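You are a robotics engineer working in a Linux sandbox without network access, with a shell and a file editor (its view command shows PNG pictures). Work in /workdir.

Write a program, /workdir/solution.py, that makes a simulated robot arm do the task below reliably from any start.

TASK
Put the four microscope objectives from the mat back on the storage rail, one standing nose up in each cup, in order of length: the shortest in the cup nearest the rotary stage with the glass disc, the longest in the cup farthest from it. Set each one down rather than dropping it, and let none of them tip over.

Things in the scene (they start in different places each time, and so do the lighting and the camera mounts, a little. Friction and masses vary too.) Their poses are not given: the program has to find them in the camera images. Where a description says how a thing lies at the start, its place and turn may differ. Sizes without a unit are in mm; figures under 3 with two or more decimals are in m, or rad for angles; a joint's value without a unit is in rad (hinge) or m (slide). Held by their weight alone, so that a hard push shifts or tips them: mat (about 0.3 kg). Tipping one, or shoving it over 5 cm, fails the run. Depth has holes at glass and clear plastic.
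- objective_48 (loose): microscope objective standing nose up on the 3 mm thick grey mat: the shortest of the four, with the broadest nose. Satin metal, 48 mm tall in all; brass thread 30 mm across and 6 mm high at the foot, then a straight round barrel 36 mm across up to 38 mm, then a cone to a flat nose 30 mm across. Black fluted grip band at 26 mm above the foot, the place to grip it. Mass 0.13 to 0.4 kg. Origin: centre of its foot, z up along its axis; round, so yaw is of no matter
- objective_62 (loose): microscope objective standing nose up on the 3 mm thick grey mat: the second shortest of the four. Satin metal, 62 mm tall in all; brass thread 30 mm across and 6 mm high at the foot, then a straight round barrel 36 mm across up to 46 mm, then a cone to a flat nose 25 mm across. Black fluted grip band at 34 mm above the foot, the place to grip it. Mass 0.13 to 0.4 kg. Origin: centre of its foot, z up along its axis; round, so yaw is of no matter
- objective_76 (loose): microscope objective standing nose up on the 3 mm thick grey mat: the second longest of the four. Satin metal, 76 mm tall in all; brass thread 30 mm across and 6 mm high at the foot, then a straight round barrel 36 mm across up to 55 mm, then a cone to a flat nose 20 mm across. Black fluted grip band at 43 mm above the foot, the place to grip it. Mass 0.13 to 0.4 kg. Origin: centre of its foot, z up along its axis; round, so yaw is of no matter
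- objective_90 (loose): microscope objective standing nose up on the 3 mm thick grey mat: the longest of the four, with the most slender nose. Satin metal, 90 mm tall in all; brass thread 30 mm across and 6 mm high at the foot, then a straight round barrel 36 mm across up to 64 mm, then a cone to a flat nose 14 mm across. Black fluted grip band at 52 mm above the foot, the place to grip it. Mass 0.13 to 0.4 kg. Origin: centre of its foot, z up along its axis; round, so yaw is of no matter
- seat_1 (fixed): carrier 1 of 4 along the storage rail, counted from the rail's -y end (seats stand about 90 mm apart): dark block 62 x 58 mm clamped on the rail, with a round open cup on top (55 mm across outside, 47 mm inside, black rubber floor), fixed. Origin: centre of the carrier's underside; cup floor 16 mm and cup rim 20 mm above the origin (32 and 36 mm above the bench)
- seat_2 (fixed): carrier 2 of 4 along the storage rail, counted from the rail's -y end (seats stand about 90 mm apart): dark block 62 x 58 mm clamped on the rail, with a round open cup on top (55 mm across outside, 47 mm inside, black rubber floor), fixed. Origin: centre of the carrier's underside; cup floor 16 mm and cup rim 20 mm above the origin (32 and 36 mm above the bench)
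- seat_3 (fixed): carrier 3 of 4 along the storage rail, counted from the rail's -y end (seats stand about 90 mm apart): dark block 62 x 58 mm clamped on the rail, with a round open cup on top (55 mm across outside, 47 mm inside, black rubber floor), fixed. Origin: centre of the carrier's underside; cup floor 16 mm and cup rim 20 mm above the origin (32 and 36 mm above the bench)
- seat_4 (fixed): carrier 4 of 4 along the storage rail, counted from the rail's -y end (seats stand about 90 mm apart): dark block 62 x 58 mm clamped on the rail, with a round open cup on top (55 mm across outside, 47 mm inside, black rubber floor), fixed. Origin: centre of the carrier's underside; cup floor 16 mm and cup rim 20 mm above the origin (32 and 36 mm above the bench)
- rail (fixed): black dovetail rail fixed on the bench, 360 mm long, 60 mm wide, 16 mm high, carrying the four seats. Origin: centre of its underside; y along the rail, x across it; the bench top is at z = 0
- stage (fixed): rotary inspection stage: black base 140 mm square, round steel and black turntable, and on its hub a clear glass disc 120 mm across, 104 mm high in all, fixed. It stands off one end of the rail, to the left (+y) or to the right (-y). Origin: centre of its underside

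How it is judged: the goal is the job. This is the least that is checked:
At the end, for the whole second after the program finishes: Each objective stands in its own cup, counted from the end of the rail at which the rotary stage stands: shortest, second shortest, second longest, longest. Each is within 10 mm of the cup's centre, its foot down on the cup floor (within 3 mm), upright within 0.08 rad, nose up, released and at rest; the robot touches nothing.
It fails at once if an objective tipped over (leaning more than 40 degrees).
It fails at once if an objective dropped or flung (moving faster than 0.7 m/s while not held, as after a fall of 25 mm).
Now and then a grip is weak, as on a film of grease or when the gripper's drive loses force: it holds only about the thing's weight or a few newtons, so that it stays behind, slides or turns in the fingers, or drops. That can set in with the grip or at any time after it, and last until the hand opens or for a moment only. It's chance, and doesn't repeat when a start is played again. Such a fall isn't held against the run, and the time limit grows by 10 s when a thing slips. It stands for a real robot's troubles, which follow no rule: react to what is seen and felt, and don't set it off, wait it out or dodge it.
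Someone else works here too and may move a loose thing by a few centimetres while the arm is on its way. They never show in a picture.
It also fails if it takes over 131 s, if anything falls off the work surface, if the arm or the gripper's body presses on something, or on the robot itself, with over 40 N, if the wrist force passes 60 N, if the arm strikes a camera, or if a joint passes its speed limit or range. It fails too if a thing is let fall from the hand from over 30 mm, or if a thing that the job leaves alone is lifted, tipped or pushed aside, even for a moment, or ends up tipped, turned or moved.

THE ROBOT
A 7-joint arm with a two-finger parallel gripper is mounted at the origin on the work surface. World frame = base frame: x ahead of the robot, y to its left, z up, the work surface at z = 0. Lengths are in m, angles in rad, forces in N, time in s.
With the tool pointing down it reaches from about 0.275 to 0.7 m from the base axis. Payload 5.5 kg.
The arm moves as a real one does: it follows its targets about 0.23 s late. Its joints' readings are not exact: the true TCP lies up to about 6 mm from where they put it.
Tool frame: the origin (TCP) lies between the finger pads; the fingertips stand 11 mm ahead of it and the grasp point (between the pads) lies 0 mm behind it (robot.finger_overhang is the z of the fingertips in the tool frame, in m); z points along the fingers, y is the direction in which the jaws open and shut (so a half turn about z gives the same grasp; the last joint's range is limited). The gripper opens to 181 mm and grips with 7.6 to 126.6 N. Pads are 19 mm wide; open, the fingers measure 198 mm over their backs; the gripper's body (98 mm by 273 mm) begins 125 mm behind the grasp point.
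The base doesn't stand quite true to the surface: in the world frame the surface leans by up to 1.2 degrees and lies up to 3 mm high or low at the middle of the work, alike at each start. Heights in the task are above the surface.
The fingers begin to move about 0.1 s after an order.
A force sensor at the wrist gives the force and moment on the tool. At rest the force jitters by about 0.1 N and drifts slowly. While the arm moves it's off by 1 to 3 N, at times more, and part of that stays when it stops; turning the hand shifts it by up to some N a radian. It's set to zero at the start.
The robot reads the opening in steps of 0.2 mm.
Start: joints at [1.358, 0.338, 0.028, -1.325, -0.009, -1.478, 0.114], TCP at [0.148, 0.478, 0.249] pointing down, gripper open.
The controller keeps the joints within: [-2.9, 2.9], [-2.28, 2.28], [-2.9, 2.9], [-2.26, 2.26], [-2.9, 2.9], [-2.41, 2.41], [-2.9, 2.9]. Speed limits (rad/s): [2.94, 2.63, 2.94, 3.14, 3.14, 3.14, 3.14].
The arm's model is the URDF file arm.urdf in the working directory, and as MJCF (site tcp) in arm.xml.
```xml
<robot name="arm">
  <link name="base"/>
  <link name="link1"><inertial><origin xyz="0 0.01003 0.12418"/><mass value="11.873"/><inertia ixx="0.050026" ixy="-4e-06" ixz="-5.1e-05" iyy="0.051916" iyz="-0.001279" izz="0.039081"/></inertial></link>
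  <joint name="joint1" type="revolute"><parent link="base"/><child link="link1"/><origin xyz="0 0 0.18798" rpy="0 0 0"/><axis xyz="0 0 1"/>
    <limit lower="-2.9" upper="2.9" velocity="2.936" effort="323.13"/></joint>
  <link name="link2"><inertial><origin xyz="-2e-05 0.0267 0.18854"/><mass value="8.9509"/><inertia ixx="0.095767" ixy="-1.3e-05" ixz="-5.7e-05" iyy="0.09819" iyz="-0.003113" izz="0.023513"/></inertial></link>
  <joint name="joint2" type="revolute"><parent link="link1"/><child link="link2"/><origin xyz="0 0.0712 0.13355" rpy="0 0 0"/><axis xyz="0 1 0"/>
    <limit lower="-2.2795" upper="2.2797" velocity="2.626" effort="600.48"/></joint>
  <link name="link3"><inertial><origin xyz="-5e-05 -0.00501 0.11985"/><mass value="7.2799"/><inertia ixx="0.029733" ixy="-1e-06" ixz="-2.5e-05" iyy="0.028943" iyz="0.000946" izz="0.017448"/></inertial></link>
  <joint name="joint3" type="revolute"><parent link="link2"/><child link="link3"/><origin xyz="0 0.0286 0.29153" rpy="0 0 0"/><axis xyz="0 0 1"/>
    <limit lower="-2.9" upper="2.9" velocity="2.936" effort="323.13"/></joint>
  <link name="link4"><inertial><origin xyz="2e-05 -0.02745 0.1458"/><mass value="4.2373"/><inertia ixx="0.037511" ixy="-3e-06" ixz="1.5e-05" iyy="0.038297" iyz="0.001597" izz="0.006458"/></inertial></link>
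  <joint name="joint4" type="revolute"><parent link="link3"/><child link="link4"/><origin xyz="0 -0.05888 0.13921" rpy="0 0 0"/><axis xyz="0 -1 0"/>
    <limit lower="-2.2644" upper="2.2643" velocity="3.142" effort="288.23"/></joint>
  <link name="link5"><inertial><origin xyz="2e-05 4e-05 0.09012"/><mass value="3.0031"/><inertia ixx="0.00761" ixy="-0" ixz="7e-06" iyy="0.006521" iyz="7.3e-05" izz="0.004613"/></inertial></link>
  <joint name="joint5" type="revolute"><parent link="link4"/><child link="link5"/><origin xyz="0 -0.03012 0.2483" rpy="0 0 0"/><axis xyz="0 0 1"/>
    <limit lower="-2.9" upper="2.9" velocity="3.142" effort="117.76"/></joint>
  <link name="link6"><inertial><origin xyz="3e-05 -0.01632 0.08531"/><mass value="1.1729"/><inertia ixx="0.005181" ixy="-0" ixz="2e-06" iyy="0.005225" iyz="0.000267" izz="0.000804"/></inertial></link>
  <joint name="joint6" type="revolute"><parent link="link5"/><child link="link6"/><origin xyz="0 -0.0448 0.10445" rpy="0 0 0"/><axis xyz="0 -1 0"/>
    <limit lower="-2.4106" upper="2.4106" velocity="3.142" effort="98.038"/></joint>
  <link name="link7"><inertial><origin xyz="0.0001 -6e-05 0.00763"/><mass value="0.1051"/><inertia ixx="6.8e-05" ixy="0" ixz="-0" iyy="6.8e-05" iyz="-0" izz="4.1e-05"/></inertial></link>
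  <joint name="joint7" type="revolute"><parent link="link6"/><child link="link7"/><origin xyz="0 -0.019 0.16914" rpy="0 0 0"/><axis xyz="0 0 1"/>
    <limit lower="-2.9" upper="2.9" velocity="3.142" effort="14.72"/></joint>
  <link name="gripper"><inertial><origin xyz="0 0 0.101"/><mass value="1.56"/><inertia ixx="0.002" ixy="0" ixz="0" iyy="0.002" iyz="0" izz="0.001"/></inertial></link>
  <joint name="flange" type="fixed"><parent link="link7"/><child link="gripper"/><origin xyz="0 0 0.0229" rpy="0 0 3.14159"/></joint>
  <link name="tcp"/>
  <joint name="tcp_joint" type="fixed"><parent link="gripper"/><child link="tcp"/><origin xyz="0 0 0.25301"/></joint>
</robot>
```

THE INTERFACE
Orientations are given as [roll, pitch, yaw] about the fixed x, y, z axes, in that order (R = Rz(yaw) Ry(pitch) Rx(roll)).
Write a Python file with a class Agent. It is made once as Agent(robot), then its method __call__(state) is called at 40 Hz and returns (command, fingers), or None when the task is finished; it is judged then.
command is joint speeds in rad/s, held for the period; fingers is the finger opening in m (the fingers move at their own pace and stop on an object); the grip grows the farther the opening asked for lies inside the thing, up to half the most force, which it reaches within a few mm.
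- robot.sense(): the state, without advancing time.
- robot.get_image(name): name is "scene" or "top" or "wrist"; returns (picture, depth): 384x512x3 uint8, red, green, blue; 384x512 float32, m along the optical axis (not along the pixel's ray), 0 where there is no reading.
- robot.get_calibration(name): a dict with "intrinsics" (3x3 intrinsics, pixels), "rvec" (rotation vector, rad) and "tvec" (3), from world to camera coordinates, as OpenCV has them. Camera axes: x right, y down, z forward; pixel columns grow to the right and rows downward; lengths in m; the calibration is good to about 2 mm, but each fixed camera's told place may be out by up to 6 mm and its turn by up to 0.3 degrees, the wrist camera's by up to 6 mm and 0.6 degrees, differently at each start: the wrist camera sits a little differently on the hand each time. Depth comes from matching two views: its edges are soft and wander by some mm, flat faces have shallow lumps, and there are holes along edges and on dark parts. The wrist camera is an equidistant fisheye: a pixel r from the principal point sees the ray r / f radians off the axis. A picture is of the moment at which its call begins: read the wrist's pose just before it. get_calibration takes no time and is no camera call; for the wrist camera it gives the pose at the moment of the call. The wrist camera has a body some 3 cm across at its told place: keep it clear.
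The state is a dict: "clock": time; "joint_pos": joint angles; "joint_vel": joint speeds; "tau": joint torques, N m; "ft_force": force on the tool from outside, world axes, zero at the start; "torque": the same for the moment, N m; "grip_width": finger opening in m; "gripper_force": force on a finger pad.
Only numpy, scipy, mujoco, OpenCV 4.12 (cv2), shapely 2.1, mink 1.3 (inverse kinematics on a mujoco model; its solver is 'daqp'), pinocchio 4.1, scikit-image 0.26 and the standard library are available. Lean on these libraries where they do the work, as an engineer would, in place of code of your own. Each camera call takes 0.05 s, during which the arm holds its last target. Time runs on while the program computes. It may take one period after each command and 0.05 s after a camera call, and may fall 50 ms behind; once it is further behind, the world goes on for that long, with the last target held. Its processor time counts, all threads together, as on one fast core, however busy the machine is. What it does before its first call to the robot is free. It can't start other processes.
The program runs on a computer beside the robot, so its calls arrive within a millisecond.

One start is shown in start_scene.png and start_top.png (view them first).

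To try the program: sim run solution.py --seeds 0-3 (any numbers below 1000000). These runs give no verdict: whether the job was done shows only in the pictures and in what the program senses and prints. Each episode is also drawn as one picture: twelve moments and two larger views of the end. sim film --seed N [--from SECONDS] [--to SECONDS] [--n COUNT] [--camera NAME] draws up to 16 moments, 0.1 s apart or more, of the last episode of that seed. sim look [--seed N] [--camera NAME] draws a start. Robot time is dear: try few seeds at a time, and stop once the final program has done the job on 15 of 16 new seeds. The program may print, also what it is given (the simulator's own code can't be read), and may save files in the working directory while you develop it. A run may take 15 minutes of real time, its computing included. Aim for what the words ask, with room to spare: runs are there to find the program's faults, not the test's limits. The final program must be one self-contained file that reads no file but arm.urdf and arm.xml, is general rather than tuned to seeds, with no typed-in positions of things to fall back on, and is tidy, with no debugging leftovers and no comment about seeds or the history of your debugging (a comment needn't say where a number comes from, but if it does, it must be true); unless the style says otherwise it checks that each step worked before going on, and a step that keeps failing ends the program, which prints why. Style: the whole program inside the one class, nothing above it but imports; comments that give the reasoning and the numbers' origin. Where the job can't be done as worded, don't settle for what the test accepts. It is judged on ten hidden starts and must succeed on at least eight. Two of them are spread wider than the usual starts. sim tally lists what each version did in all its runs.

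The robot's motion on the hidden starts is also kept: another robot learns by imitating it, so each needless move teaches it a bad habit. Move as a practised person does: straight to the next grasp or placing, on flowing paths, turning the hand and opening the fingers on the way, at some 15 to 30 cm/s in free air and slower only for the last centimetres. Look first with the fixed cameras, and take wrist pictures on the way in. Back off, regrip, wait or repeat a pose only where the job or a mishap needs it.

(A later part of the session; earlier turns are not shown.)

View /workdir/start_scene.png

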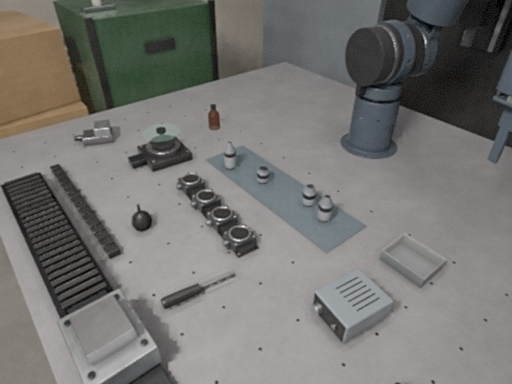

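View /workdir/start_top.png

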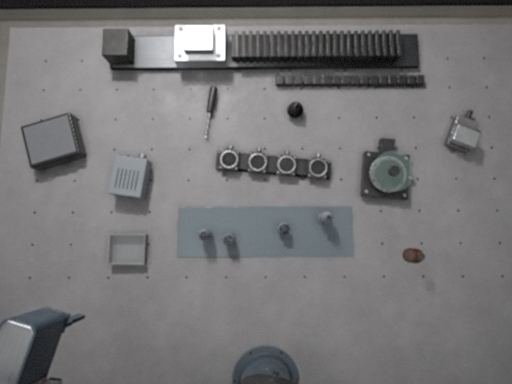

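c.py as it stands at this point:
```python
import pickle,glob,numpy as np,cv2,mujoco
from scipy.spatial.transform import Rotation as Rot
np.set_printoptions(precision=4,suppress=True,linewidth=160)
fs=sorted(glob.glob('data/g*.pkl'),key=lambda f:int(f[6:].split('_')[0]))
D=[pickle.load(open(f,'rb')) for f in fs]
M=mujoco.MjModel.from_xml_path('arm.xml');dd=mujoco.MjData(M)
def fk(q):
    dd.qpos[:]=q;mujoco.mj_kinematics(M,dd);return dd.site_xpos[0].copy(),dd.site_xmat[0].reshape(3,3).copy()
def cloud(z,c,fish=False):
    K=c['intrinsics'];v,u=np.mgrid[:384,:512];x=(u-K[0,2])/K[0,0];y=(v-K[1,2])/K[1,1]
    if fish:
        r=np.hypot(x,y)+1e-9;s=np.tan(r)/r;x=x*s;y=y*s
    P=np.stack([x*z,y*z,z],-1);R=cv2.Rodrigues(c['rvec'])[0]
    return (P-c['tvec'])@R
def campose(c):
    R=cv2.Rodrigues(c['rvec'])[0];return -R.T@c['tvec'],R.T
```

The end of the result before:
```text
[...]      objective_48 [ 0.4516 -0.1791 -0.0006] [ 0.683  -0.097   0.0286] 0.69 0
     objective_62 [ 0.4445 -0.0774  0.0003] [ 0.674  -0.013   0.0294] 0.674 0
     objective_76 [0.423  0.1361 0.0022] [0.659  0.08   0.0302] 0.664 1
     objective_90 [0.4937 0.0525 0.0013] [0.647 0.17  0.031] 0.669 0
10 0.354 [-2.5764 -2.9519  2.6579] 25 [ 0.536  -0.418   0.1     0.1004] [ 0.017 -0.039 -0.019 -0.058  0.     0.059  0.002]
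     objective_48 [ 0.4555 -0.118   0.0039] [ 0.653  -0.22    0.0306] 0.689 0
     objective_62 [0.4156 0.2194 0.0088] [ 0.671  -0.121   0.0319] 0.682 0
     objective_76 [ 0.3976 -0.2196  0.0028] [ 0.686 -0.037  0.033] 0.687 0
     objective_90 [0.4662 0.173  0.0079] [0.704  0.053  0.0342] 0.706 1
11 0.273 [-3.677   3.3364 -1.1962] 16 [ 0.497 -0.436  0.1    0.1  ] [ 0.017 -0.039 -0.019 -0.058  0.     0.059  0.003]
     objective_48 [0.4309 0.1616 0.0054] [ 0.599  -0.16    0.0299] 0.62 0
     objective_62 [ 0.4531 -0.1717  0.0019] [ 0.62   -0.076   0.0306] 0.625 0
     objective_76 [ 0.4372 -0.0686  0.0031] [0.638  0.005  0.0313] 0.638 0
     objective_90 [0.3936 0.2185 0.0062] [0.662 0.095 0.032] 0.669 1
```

```bash
cd /workdir; mkdir -p logs; cat > tail.py <<'E'


import pickle, os, time
Base = Agent
class Agent(Base):
    def __init__(s, robot):
        s.L=[]; s.P=[]; s.N=[]
        class R:
            finger_overhang=robot.finger_overhang
            sense=robot.sense; get_calibration=robot.get_calibration
            def get_image(_,n):
                st=robot.sense(); c=robot.get_calibration(n); im=robot.get_image(n); s.P.append((n,st,c,im)); return im
        super().__init__(R())
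    def note(s,*a):
        s.N.append('%.2f '%s.state['clock']+' '.join(str((1e3*x).round(1)) if isinstance(x,np.ndarray) else str(x) for x in a))
    def look(s,*a,**k):
        old={i.name:i.foot for i in s.items}; h=k.get('held'); oc=h.cup.floor if h else None
        t=time.process_time(); r=super().look(*a,**k); t=time.process_time()-t
        if h: s.note(' pic',len(s.P)-1,'%dms'%(t*1e3),'tcp',s.tcp()[0],'hold',h.hold,'cup',h.cup.floor,'d',h.cup.floor-oc)
        else: s.note(' pic',len(s.P)-1,'%dms'%(t*1e3),'tcp',s.tcp()[0],*[x for i in s.items if i.name in r for x in (i.name[-2:],i.foot-old[i.name])])
        return r
    def pick(s,i):
        s.note('PICK',i.name,i.foot); r=yield from super().pick(i); s.note(' picked',r,'yaw',round(s.goal[3],2),'err',s.tcp()[0]-i.foot-[0,0,i.band]); return r
    def carry(s,i):
        r=yield from super().carry(i); s.note(' carried',r,'foot-cup',i.foot-i.cup.floor,'F',s.forces[-1].round(1).tolist()); return r
    def withdraw(s,i):
        yield from super().withdraw(i); s.note(' released','foot-cup',i.foot-i.cup.floor)
    def __call__(s,st):
        try: r=super().__call__(st)
        except Exception:
            import traceback; traceback.print_exc(); print(traceback.format_exc()); r=None
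        s.L.append((st,s.pose(s.time),s.opening,None if r is None else r[0]))
        if r is None:
            k='%d_%d'%(time.time(),os.getpid())
            pickle.dump((s.L,s.P,s.N),open('/workdir/logs/%s.pkl'%k,'wb')); open('/workdir/logs/%s.txt'%k,'w').write('\n'.join(s.N)+'\n')
            print('LOG',k,'final',[(1e3*(i.foot-i.cup.floor)).round(1).tolist() for i in s.items],[i.attempts for i in s.items])
        return r
E
cat > go.sh <<'E'
cd /workdir; cat solution.py tail.py > dev.py; sim run dev.py --seeds $1
E
sh go.sh 0-1; tail -n 100 logs/*.txt
```

```text
seed 0: stopped at 0.00 s: the program stopped with an error, or used up its computing time (0.0 s)
  peaks (forces smoothed over 0.04 s; joint_speed as a share of its limit): {'wrist_N': 0.0, 'joint_speed': 0.0}
  printed:
    Traceback (most recent call last):
      File "/workdir/dev.py", line 670, in __call__
        try: r=super().__call__(st)
               ~~~~~~~~~~~~~~~~^^^^
      File "/workdir/dev.py", line 81, in __call__
        next(self.script)
        ~~~~^^^^^^^^^^^^^
      File "/workdir/dev.py", line 96, in job
        self.calibrate_wrist()
        ~~~~~~~~~~~~~~~~~~~~^^
      File "/workdir/dev.py", line 434, in calibrate_wrist
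        view = self.snap("wrist")
      File "/workdir/dev.py", line 383, in snap
        hand, hand_turn = self.tcp(self.robot.sense())
                                   ~~~~~~~~~~~~~~~~^^
    TypeError: make.<locals>.<lambda>() takes 0 positional arguments but 1 was given
    Traceback (most recent call last):
      File "/workdir/dev.py", line 677, in __call__
        print('LOG',k,'final',[(1e3*(i.foot-i.cup.floor)).round(1).tolist() for i in s.items],[i.attempts for i in s.items])
                                                                                     ^^^^^^^
    AttributeError: 'Agent' object has no attribute 'items'
    Traceback (most recent call last):
      File "/workdir/dev.py", line 670, in __call__
        try: r=super().__call__(st)
               ~~~~~~~~~~~~~~~~^^^^
      File "/workdir/dev.py", line 81, in __call__
        next(self.script)
        ~~~~^^^^^^^^^^^^^
      File "/workdir/dev.py", line 96, in job
        self.calibrate_wrist()
        ~~~~~~~~~~~~~~~~~~~~^^
      File "/workdir/dev.py", line 434, in calibrate_wrist
        view = self.snap("wrist")
      File "/workdir/dev.py", line 383, in snap
        hand, hand_turn = self.tcp(self.robot.sense())
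                                   ~~~~~~~~~~~~~~~~^^
    TypeError: make.<locals>.<lambda>() takes 0 positional arguments but 1 was given
seed 1: stopped at 0.00 s: the program stopped with an error, or used up its computing time (0.0 s)
  peaks (forces smoothed over 0.04 s; joint_speed as a share of its limit): {'wrist_N': 0.0, 'joint_speed': 0.0}
  printed:
    Traceback (most recent call last):
      File "/workdir/dev.py", line 670, in __call__
        try: r=super().__call__(st)
               ~~~~~~~~~~~~~~~~^^^^
      File "/workdir/dev.py", line 81, in __call__
        next(self.script)
        ~~~~^^^^^^^^^^^^^
      File "/workdir/dev.py", line 96, in job
        self.calibrate_wrist()
        ~~~~~~~~~~~~~~~~~~~~^^
      File "/workdir/dev.py", line 434, in calibrate_wrist
        view = self.snap("wrist")
      File "/workdir/dev.py", line 383, in snap
        hand, hand_turn = self.tcp(self.robot.sense())
                                   ~~~~~~~~~~~~~~~~^^
    TypeError: make.<locals>.<lambda>() takes 0 positional arguments but 1 was given
    Traceback (most recent call last):
      File "/workdir/dev.py", line 677, in __call__
        print('LOG',k,'final',[(1e3*(i.foot-i.cup.floor)).round(1).tolist() for i in s.items],[i.attempts for i in s.items])
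                                                                                     ^^^^^^^
    AttributeError: 'Agent' object has no attribute 'items'
    Traceback (most recent call last):
      File "/workdir/dev.py", line 670, in __call__
        try: r=super().__call__(st)
               ~~~~~~~~~~~~~~~~^^^^
      File "/workdir/dev.py", line 81, in __call__
        next(self.script)
        ~~~~^^^^^^^^^^^^^
      File "/workdir/dev.py", line 96, in job
        self.calibrate_wrist()
        ~~~~~~~~~~~~~~~~~~~~^^
      File "/workdir/dev.py", line 434, in calibrate_wrist
        view = self.snap("wrist")
      File "/workdir/dev.py", line 383, in snap
        hand, hand_turn = self.tcp(self.robot.sense())
                                   ~~~~~~~~~~~~~~~~^^
    TypeError: make.<locals>.<lambda>() takes 0 positional arguments but 1 was given
2 run
==> logs/1799223527_4898.txt <==


==> logs/1799223527_4899.txt <==
```

```bash
cd /workdir; rm logs/*; sed -i 's/sense=robot.sense; get_calibration=robot.get_calibration/sense=staticmethod(robot.sense); get_calibration=staticmethod(robot.get_calibration)/' tail.py; sh go.sh 0-1; tail -n 100 logs/*.txt
```

```text
seed 0: stopped at 3.53 s: the force at the wrist passed 60 N (3.53 s)
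  peaks (forces smoothed over 0.04 s; joint_speed as a share of its limit): {'wrist_N': 60.95, 'joint_speed': 0.19}
seed 1: stopped at 12.35 s: the force at the wrist passed 60 N (12.35 s)
  peaks (forces smoothed over 0.04 s; joint_speed as a share of its limit): {'wrist_N': 60.36, 'joint_speed': 0.36}
seed 0 drawn, picture: /workdir/pics/film_18_0.png
seed 1 drawn, picture: /workdir/pics/film_18_1.png
2 run
tail: cannot open 'logs/*.txt' for reading: No such file or directory
```

```bash
cd /workdir; python - <<'E'
s=open('tail.py').read()
s=s.replace("s.L=[]; s.P=[]; s.N=[]","s.L=[]; s.P=[]; s.k='%d_%d'%(time.time(),os.getpid()); s.f=open('/workdir/logs/%s.pkl'%s.k,'wb',buffering=0); s.ft=open('/workdir/logs/%s.txt'%s.k,'w',buffering=1); print('LOG',s.k)")
s=s.replace("s.P.append((n,st,c,im));","s.P.append(0); pickle.dump(('P',n,st,c,im),s.f);")
s=s.replace("s.N.append('%.2f '","s.ft.write('%.2f '").replace("for x in a))\n","for x in a)+'\\n')\n")
s=s.replace("s.L.append((st,s.pose(s.time),s.opening,None if r is None else r[0]))","pickle.dump(('L',st,s.pose(s.time),s.opening,None if r is None else r[0]),s.f)")
a=s.index("            k='%d_%d'");b=s.index("            print('LOG',k")
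s=s[:a]+s[b:].replace("'LOG',k,","")
open('tail.py','w').write(s)
E
cat >> c.py <<'E'
def load(k):
    f=open(glob.glob('logs/*%s*.pkl'%k)[0],'rb');L=[];P=[]
    while 1:
        try:x=pickle.load(f)
        except Exception:break
        (L if x[0]=='L' else P).append(x[1:])
    return L,P
E
cat > tr.py <<'E'
from c import *
import sys
L,P=load(sys.argv[1]);a,b=map(float,sys.argv[2:4]);n=int(sys.argv[4]) if len(sys.argv)>4 else 1
for st,x,w,v in L[::n]:
    if a<=st['clock']<=b: print('%.3f'%st['clock'],(x*1e3).round(1),(fk(st['joint_pos'])[0]*1e3).round(1),st['ft_force'].round(1),w,round(st['grip_width']*1e3,1),round(st['gripper_force'],1))
E
sh go.sh 0-0; tail -n 100 logs/*.txt; python tr.py '' 0 5 3
```

View /workdir/pics/film_18_1.png

```text
seed 0: stopped at 3.53 s: the force at the wrist passed 60 N (3.53 s)
  peaks (forces smoothed over 0.04 s; joint_speed as a share of its limit): {'wrist_N': 60.95, 'joint_speed': 0.19}
  printed:
    LOG 1799223598_7107
seed 0 drawn, picture: /workdir/pics/film_19_0.png
1 run
0.00 PICK objective_90 [473.7  93.7   4.6]
1.75  pic 2 40ms tcp [364.8 218.7 240.2] 62 [-1.6  1.1 -4.1] 76 [-2.6  0.9 -4.4] 90 [ 0.3  2.2 -1.2]
2.30  pic 3 80ms tcp [455.9 119.3 150.3] 48 [ 0.4 -2.7  0.2] 62 [ 0.7 -3.   4.3] 76 [ 1.2 -2.7  0.6] 90 [ 0.5 -2.6 -2. ]
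2.67  pic 4 81ms tcp [476.2  90.2  83.5] 62 [ 1.   0.2 -2.4] 76 [-0.  -0.2  0.4] 90 [ 0.2 -0.6  0.5]
3.33  picked True yaw -0.17 err [0.4 1.5 0.7]
0.000 [ 147.5  477.4  249.  1271. ] [147.5 477.5 249. ] [0. 0. 0.] 0.064 180.8 0.0
0.175 [ 148.2  476.6  249.  1267.9] [147.5 477.5 249. ] [0.  0.1 0. ] 0.064 180.8 0.0
0.250 [ 151.2  473.1  249.  1254.8] [147.5 477.5 249. ] [-0.1 -0.1 -0. ] 0.064 176.1 0.0
0.325 [ 157.4  465.8  249.  1227.3] [147.5 477.5 249.1] [-0.   0.  -0.3] 0.064 162.5 0.0
0.400 [ 167.   454.5  249.  1184.5] [147.8 477.1 249.7] [-1.3  0.7  0.5] 0.064 146.5 0.0
0.475 [ 179.4  440.   249.  1130. ] [151.2 473.8 249.7] [-0.1  1.2 -0.3] 0.064 130.4 0.0
0.550 [ 192.9  424.1  249.  1070.1] [157.4 466.  249.3] [-1.3  1.7 -1.6] 0.064 114.1 0.0
0.625 [ 206.5  408.1  249.  1009.9] [167.1 454.9 249.3] [-1.8  1.3 -0.8] 0.064 97.6 0.0
0.700 [220.1 392.1 249.  949.6] [179.2 441.5 249.7] [-1.5  0.4 -0.1] 0.064 81.3 0.0
0.775 [233.7 376.1 249.  889.3] [192.2 426.8 250.2] [-1.9  0.6  1.1] 0.064 68.2 0.0
0.850 [247.3 360.1 249.  829. ] [205.6 411.5 250.5] [ 0.4 -1.3  0.3] 0.064 64.8 0.0
0.925 [260.9 344.1 249.  768.8] [218.9 396.  250.5] [-0.2 -0.4 -1.5] 0.064 64.2 0.0
1.000 [274.5 328.1 249.  708.5] [232.4 380.2 250.3] [ 0.2  0.3 -1.1] 0.064 64.0 0.0
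1.075 [288.1 312.1 249.  648.2] [245.8 364.2 250.3] [-0.1  1.4  0.1] 0.064 64.0 0.0
1.150 [301.7 296.1 249.  587.9] [259.3 348.2 250.3] [ 0.9  0.1 -0.1] 0.064 64.0 0.0
1.225 [315.3 280.1 249.  527.7] [272.8 332.3 250.3] [ 0.6  0.1 -0.3] 0.064 64.0 0.0
1.300 [328.9 264.1 249.  467.4] [286.3 316.3 250.3] [-1.4 -0.2 -0.5] 0.064 64.0 0.0
1.375 [342.5 248.1 248.7 407.1] [299.8 300.3 250.4] [ 0.1  1.6 -1.7] 0.064 64.0 0.0
1.450 [356.1 232.1 246.3 346.8] [313.  284.1 251.1] [ 0.3 -1.4 -0.3] 0.064 64.0 0.0
1.525 [369.7 216.1 240.2 286.6] [325.5 267.1 251. ] [-0.4  0.6  0.9] 0.064 64.0 0.0
1.600 [383.3 200.1 230.1 226.3] [337.7 250.  249.2] [0.3 0.9 0.9] 0.064 64.0 0.0
1.675 [396.9 184.1 216.4 166. ] [350.5 233.7 245.5] [-0.2 -1.3  0.3] 0.064 64.0 0.0
1.750 [410.5 168.1 200.6 105.7] [364.8 218.7 240.2] [-0.3  0.6 -0. ] 0.064 64.0 0.0
1.875 [424.1 152.2 184.4  45.5] [390.2 195.3 227.1] [ 2.4 -1.1  0.5] 0.064 64.0 0.0
1.950 [437.7 136.4 168.1 -14.7] [400.8 182.2 216.9] [ 1.9 -0.4 -0.4] 0.064 64.0 0.0
2.025 [450.7 121.8 151.7 -71.8] [411.8 169.9 205.2] [ 1.1  0.3 -0.3] 0.064 64.0 0.0
2.100 [ 461.4  109.8  135.3 -118.8] [424.  156.3 191.9] [-0.2 -0.1  1.5] 0.064 64.0 0.0
2.175 [ 468.8  101.7  118.9 -151.3] [436.8 141.8 177.1] [-0.9 -0.5  0.3] 0.064 64.0 0.0
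2.250 [ 472.7   97.4  102.5 -168.6] [448.8 127.7 161.2] [ 1.6 -1.2  1.4] 0.064 64.0 0.0
2.375 [ 474.    96.    86.8 -174.2] [464.3 108.7 133.8] [ 0.4 -1.5 -0.4] 0.064 64.0 0.0
2.450 [ 474.1   95.6   73.1 -174.5] [469.2 100.3 119.1] [ 0.6 -0.6 -1.3] 0.064 64.0 0.0
2.525 [ 474.3   94.8   62.7 -174.5] [472.8  94.7 106.9] [-0.3 -1.5 -0.1] 0.064 64.0 0.0
2.600 [ 474.5   93.9   56.3 -174.5] [475.3  91.5  95.1] [ 0.4 -2.  -0.3] 0.064 64.0 0.0
2.675 [ 474.6   93.4   53.8 -174.5] [476.2  90.2  83.5] [ 0.9 -0.4 -0.9] 0.064 64.0 0.0
2.800 [ 474.6   93.2   53.6 -174.5] [476.1  89.4  68.3] [ 1.1 -1.2 -1.7] 0.064 64.0 0.0
2.875 [ 474.7   92.8   53.9 -174.5] [475.9  90.4  62.5] [ 0.7 -1.1 -0.9] 0.064 64.0 0.0
2.950 [ 474.8   92.8   54.  -174.5] [475.8  91.5  59. ] [ 0.9 -0.4 -0.1] 0.064 64.0 0.0
3.025 [ 474.8   92.8   54.  -174.5] [475.7  92.4  57.1] [ 0.5 -0.9 -0.2] 0.0345 64.0 0.0
3.100 [ 474.8   92.8   54.  -174.5] [475.7  93.   56.2] [ 1.  -0.3 -0.2] 0.0345 62.5 0.0
3.175 [ 474.8   92.8   54.  -174.5] [475.5  93.6  55.6] [ 0.5 -0.9 -0.5] 0.0345 50.6 0.0
3.250 [ 474.8   92.8   54.  -174.5] [475.2  94.1  55. ] [ 0.3 -4.   3.1] 0.0345 38.3 2.0
3.325 [ 474.8   92.7   54.  -174.5] [475.1  94.2  54.6] [-0.4  1.4 15.7] 0.0345 35.4 25.8
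3.400 [ 475.3   91.8   55.6 -174.5] [475.3  94.1  54.5] [-3.4  3.  38. ] 0.0345 35.4 37.0
3.475 [ 477.5   87.8   61.9 -174.5] [475.4  94.   54.4] [-5.5  5.9 55.6] 0.0345 35.4 37.3
```

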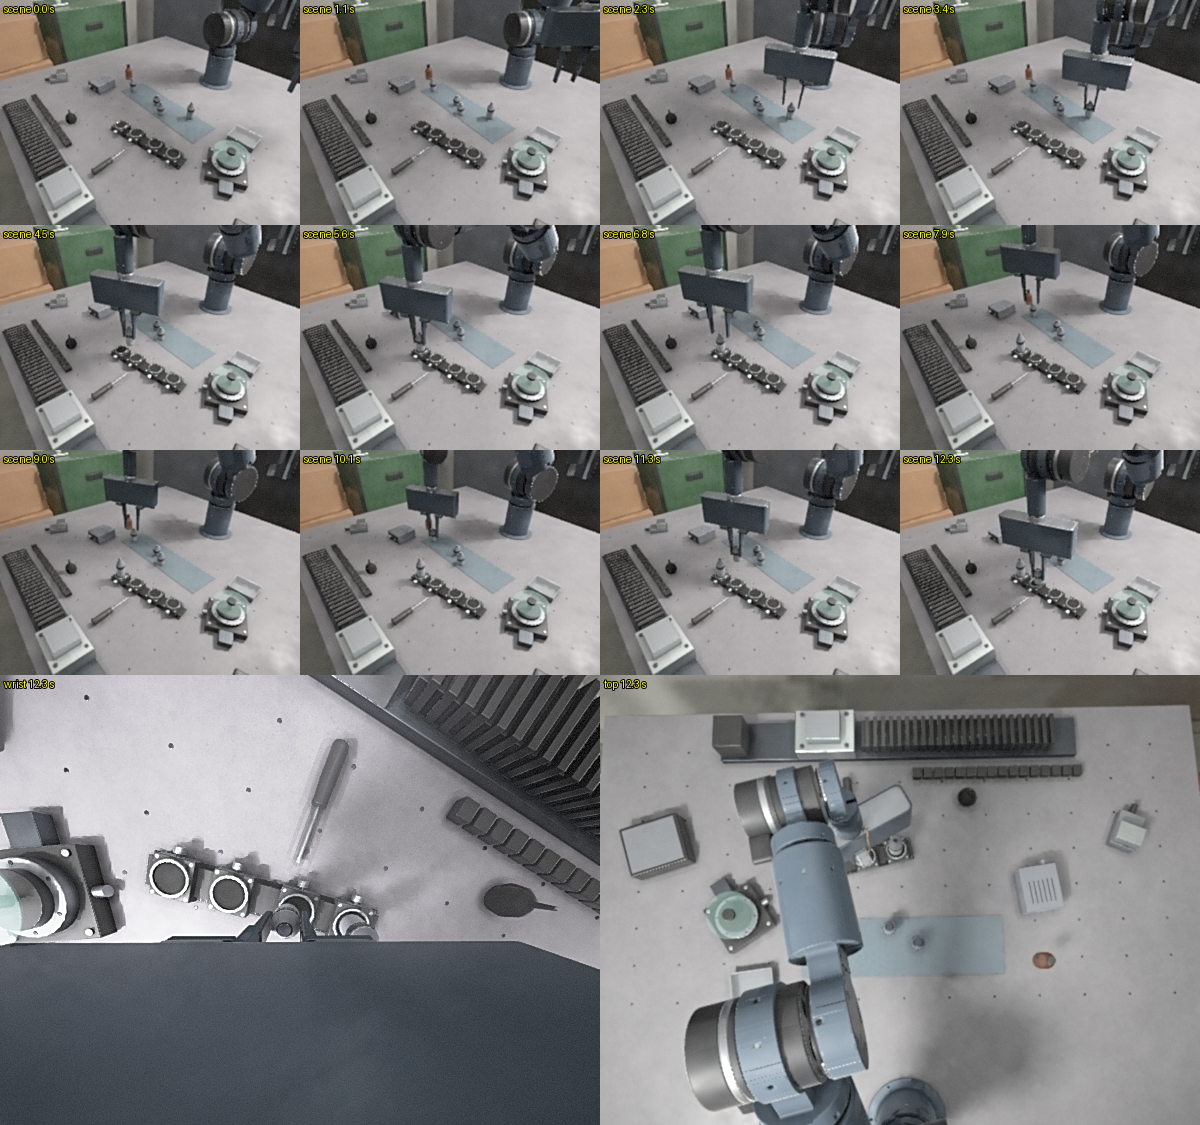

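```bash
cd /workdir; cat > idn.py <<'E'
from c import *
from scipy.optimize import least_squares
from scipy.signal import lfilter
log,pics=pickle.load(open('probe.pkl','rb'))
def series(t,q,v,q0):
    T=np.arange(0,t[-1],.005);u=np.zeros((len(T),7))
    for ti,vi in zip(t,v): 
        i=int(round(ti/.005));u[i:i+5]=vi
    return T,q0+np.cumsum(u,0)*.005
t=np.array([l[0]['clock'] for l in log]);q=np.array([l[0]['joint_pos'] for l in log]);qc=np.array([l[1] for l in log]);v=np.diff(np.r_[q[:1],qc],axis=0)*40
# command is issued at the clock of the next state minus one period
ti=np.r_[t[1:]-.025,t[-1]]
T,U=series(ti,q,v,q[0])
for j in range(7):
    def sim(p):
        d,w,z=p;x=U[:,j]-U[0,j];h=.005
        from scipy.signal import bilinear
        b,a=bilinear([w*w],[1,2*z*w,w*w],1/h)
        return np.interp(t-d,T,lfilter(b,a,x))+U[0,j]
    r=least_squares(lambda p:(sim(p)-q[:,j]),[.1,15,1])
    print(j,r.x,'lag',r.x[0]+2*r.x[2]/r.x[1],'rms',r.fun.std(),abs(r.fun).max(),np.ptp(q[:,j]))
L,P=load('7107')
qc=L[0][0]['joint_pos']+np.cumsum([l[3] for l in L],0)*.025
for l,c in list(zip(L,qc))[-45:]:
    print('%.3f'%l[0]['clock'],((c-l[0]['joint_pos'])*1e3).round(1),(fk(c)[0]*1e3).round(1),l[0]['ft_force'].round(1),l[0]['tau'].round(1))
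E
python idn.py
```

```text
0 [ 0.0845 14.9404  1.0857] lag 0.2298756747721692 rms 0.0014966384198447024 0.0041652672837123594 1.1262327355488968
1 [  0.139  738.3912  38.7194] lag 0.2438635498586022 rms 0.0021735847190116455 0.009361467967420656 0.7262033812225417
2 [ 0.1093 24.0635  1.5054] lag 0.2344265791367225 rms 0.0019485508032613917 0.005907068190535825 0.44288541255224506
3 [ 0.0951 21.1273  1.4293] lag 0.23039132544077984 rms 0.0028321777803896778 0.010887872896877093 1.0784568006798665
4 [ 0.075  13.6915  1.136 ] lag 0.2409363946902594 rms 0.001248731928326268 0.005167092708748711 0.2682987004434011
5 [ 0.1    76.8655  5.0405] lag 0.23115764397408578 rms 0.0011808278244661383 0.006548362881743541 0.6955848335203078
6 [0.0313 8.0727 0.8822] lag 0.24983028089788908 rms 0.0009984769807645031 0.0038011973201385607 0.0803860956301473
2.300 [-73.4  97.5  10.3 -37.1  36.4 118.3   1.6] [473.7  96.2  91.9] [1.1 0.1 1.1] [ -3.6 -26.8 -20.   -1.7   5.1   5.2   0.8]
2.375 [-45.5  73.3  12.4 -35.8  26.8  95.9  -2.2] [474.   96.   86.8] [ 0.4 -1.5 -0.4] [  2.6 -48.1 -13.6  -1.6   4.7   4.4   0.9]
2.400 [-39.3  69.9  14.5 -38.9  25.4  96.8  -4.5] [474.1  95.8  81.9] [ 1.7 -1.5 -2. ] [  4.5 -61.2 -11.1   1.2   4.7   3.9   0.9]
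2.425 [-34.   66.8  16.6 -41.7  24.4  98.1  -6.6] [474.1  95.7  77.3] [ 1.3 -1.3 -2. ] [  3.6 -65.2  -7.6   1.8   4.8   4.4   0.9]
2.450 [-29.8  64.3  18.7 -44.   23.4  99.2  -8.7] [474.1  95.6  73.1] [ 0.6 -0.6 -1.3] [  1.3 -62.   -3.3   0.5   4.8   5.1   0.8]
2.475 [-26.5  62.1  20.6 -45.6  22.3  99.4 -10.6] [474.2  95.3  69.2] [ 0.1 -0.9 -0.7] [ -1.4 -54.9   1.9  -1.2   4.8   5.3   0.7]
2.500 [-23.9  60.   22.5 -46.5  21.2  98.2 -12.4] [474.2  95.1  65.7] [ 0.3 -1.2 -0.9] [ -3.7 -47.1   7.9  -2.6   4.8   5.4   0.6]
2.525 [-21.9  57.9  24.2 -46.3  19.9  95.8 -14.1] [474.3  94.8  62.7] [-0.3 -1.5 -0.1] [ -6.2 -40.1  13.9  -3.3   4.8   5.3   0.3]
2.550 [-20.3  55.5  25.6 -45.3  18.5  92.  -15.5] [474.4  94.5  60.1] [ 0.9 -1.4  0. ] [ -7.7 -34.7  16.6  -3.3   4.9   5.2  -0.1]
2.575 [-18.9  52.8  26.4 -43.4  17.   87.1 -16.7] [474.4  94.2  58. ] [ 0.4 -1.6  0.4] [ -9.1 -31.6  17.   -2.5   4.8   5.   -0.7]
2.600 [-17.5  49.6  26.5 -40.8  15.3  81.2 -17.7] [474.5  93.9  56.3] [ 0.4 -2.  -0.3] [-10.4 -30.7  16.   -1.4   4.9   4.9  -1. ]
2.625 [-16.2  46.   26.2 -37.5  13.4  74.5 -17.5] [474.5  93.7  55.1] [ 0.9 -1.5 -0.4] [-11.4 -32.   14.   -0.1   4.8   4.8  -1. ]
2.650 [-14.8  42.   25.5 -33.9  11.5  67.2 -16.2] [474.6  93.5  54.3] [ 1.  -1.  -0.3] [-12.2 -34.7  11.8   1.1   4.6   4.7  -0.9]
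2.675 [-13.4  37.8  24.5 -30.1   9.6  59.6 -14.8] [474.6  93.4  53.8] [ 0.9 -0.4 -0.9] [-12.7 -38.5   9.7   2.2   4.6   4.6  -0.9]
2.750 [ -8.3  25.7  19.7 -18.5   5.1  37.6 -10.6] [474.6  93.4  53.6] [ 1.  -0.3 -1.5] [-10.9 -44.6   9.9   4.9   4.5   4.2  -0.9]
2.775 [ -7.3  22.1  18.5 -15.6   3.7  31.7  -8.8] [474.6  93.3  53.6] [ 1.  -0.5 -2. ] [ -9.8 -46.    9.9   5.4   4.5   4.   -0.9]
2.800 [ -6.5  18.6  17.3 -13.1   2.3  26.4  -7.3] [474.6  93.2  53.6] [ 1.1 -1.2 -1.7] [ -9.9 -47.2   9.3   5.2   4.6   4.1  -0.9]
2.825 [ -6.1  15.4  16.  -10.9   1.1  21.8  -6. ] [474.7  93.1  53.7] [ 0.2 -0.6 -0.4] [-10.5 -48.4   8.4   4.6   4.5   4.2  -0.9]
2.850 [-5.8 12.5 14.7 -9.2 -0.  17.9 -4.9] [474.7  92.9  53.8] [ 0.6 -1.6 -0.5] [-11.4 -49.3   7.4   3.9   4.5   4.2  -0.9]
2.875 [-5.6 10.  13.5 -7.8 -1.  14.5 -3.8] [474.7  92.8  53.9] [ 0.7 -1.1 -0.9] [-12.3 -49.9   6.6   3.3   4.4   4.2  -0.9]
2.900 [-5.5  7.9 12.5 -6.7 -1.7 11.8 -2.9] [474.7  92.8  53.9] [ 0.9 -0.9 -0.5] [-13.2 -50.    5.9   2.7   4.3   4.1  -0.8]
2.925 [-5.4  6.2 11.5 -5.9 -2.3  9.6 -2. ] [474.8  92.8  54. ] [ 1.3 -0.6 -0.9] [-13.9 -49.4   5.5   2.2   4.5   4.2  -0.9]
2.950 [-5.3  4.8 10.7 -5.3 -2.9  7.8 -1.2] [474.8  92.8  54. ] [ 0.9 -0.4 -0.1] [-14.5 -48.2   5.4   1.9   4.3   4.2  -0.9]
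2.975 [-5.2  3.6 10.1 -4.8 -3.4  6.4 -0.5] [474.8  92.8  54. ] [ 0.7 -0.5 -0.5] [-14.9 -46.4   5.5   1.4   4.    4.3  -0.9]
3.000 [-5.1  2.7  9.6 -4.4 -3.9  5.3  0.1] [474.8  92.8  54. ] [ 0.3 -1.1 -0.4] [-15.  -44.5   5.9   1.2   3.5   4.3  -0.8]
3.025 [-5.   2.   9.2 -4.1 -4.4  4.5  0.7] [474.8  92.8  54. ] [ 0.5 -0.9 -0.2] [-14.9 -42.3   6.3   1.    3.    4.4  -0.8]
3.050 [-4.9  1.5  8.9 -3.9 -4.9  3.7  1.1] [474.8  92.8  54. ] [ 0.8 -0.8 -0.2] [-14.8 -40.1   6.7   0.7   2.2   4.4  -0.9]
3.075 [-4.8  1.1  8.6 -3.7 -5.4  3.2  1.5] [474.8  92.8  54. ] [ 1.  -0.3 -0.3] [-14.7 -38.3   7.2   0.5   1.4   4.4  -0.9]
3.100 [-4.7  0.8  8.4 -3.6 -5.8  2.7  1.9] [474.8  92.8  54. ] [ 1.  -0.3 -0.2] [-14.7 -36.5   7.5   0.4   0.6   4.4  -0.8]
3.125 [-4.6  0.6  8.3 -3.4 -6.3  2.4  2.3] [474.8  92.8  54. ] [ 0.8 -0.6 -0.5] [-14.7 -36.4   7.8   0.2  -0.5   4.4  -0.8]
3.150 [-4.5  0.3  8.1 -3.3 -6.8  2.1  2.7] [474.8  92.8  54. ] [ 0.8 -0.9 -0.5] [-14.6 -36.6   7.9   0.2  -1.6   4.3  -0.6]
3.175 [-4.5  0.   7.9 -3.2 -7.3  1.8  3.1] [474.8  92.8  54. ] [ 0.5 -0.9 -0.5] [-14.6 -37.1   8.1   0.2  -2.8   4.4  -0.7]
3.200 [-4.4 -0.3  7.8 -3.1 -7.8  1.7  3.5] [474.8  92.8  54. ] [ 0.4 -1.  -0.1] [-14.7 -37.7   8.1   0.2  -4.    4.5  -0.4]
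3.225 [-4.4 -0.5  7.6 -3.1 -8.3  1.5  3.9] [474.8  92.8  54. ] [ 0.6 -1.2  0.1] [-14.7 -38.6   8.    0.1  -5.4   4.5  -0.4]
3.250 [-4.3 -0.8  7.5 -3.  -8.7  1.4  4.3] [474.8  92.8  54. ] [ 0.3 -4.   3.1] [-14.7 -39.7   8.    0.2  -6.9   4.5  -0.2]
3.275 [-4.3 -1.   7.3 -2.9 -9.2  1.3  4.6] [474.8  92.8  54. ] [ 0.7 -0.2  0.3] [-14.3 -41.    8.3   0.2  -8.    4.5  -0. ]
3.300 [-4.2 -1.3  7.3 -2.9 -9.2  1.3  5. ] [474.8  92.8  54. ] [ 0.3 -1.2  2.2] [-14.6 -42.6   8.1   0.2  -8.1   4.5   0.1]
3.325 [-4.2 -1.5  7.2 -2.9 -8.9  1.2  5.4] [474.8  92.7  54. ] [-0.4  1.4 15.7] [-15.1 -44.2   8.3  -1.4  -7.8   4.6   0.4]
3.350 [-4.5 -2.   7.1 -2.8 -8.7  0.8  5.6] [474.8  92.6  54.2] [-1.6  2.2 24.4] [-15.9 -46.5   8.4  -2.9  -7.7   4.9   0.5]
3.375 [-5.1 -2.7  7.  -2.2 -8.9 -0.5  5.6] [475.   92.3  54.7] [-2.6  2.4 31.4] [-16.5 -48.6   9.   -3.8  -7.6   5.1   0.6]
3.400 [-6.4 -3.9  6.8 -0.7 -9.3 -2.9  5.2] [475.3  91.8  55.6] [-3.4  3.  38. ] [-17.1 -51.    9.6  -4.7  -7.5   5.3   0.8]
3.425 [ -8.5  -5.5   6.7   1.8 -10.1  -6.9   4.2] [475.8  90.9  57.1] [-4.   3.7 43.7] [-17.6 -53.6  10.4  -5.3  -7.5   5.3   0.9]
3.450 [-11.4  -7.7   6.4   5.4 -11.2 -12.5   2.6] [476.5  89.6  59.2] [-4.7  4.5 49.5] [-18.4 -57.   11.   -5.5  -7.6   5.2   1. ]
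3.475 [-15.5 -10.3   6.1  10.3 -12.7 -19.7  -0.3] [477.5  87.8  61.9] [-5.5  5.9 55.6] [-19.9 -61.6  11.3  -4.8  -7.8   4.8   0.8]
3.500 [-20.6 -13.3   5.8  16.6 -14.5 -28.6  -3.8] [478.7  85.5  65.2] [-6.4  7.6 62.2] [-21.9 -68.2  11.2  -2.6  -8.2   3.7   0.8]
```

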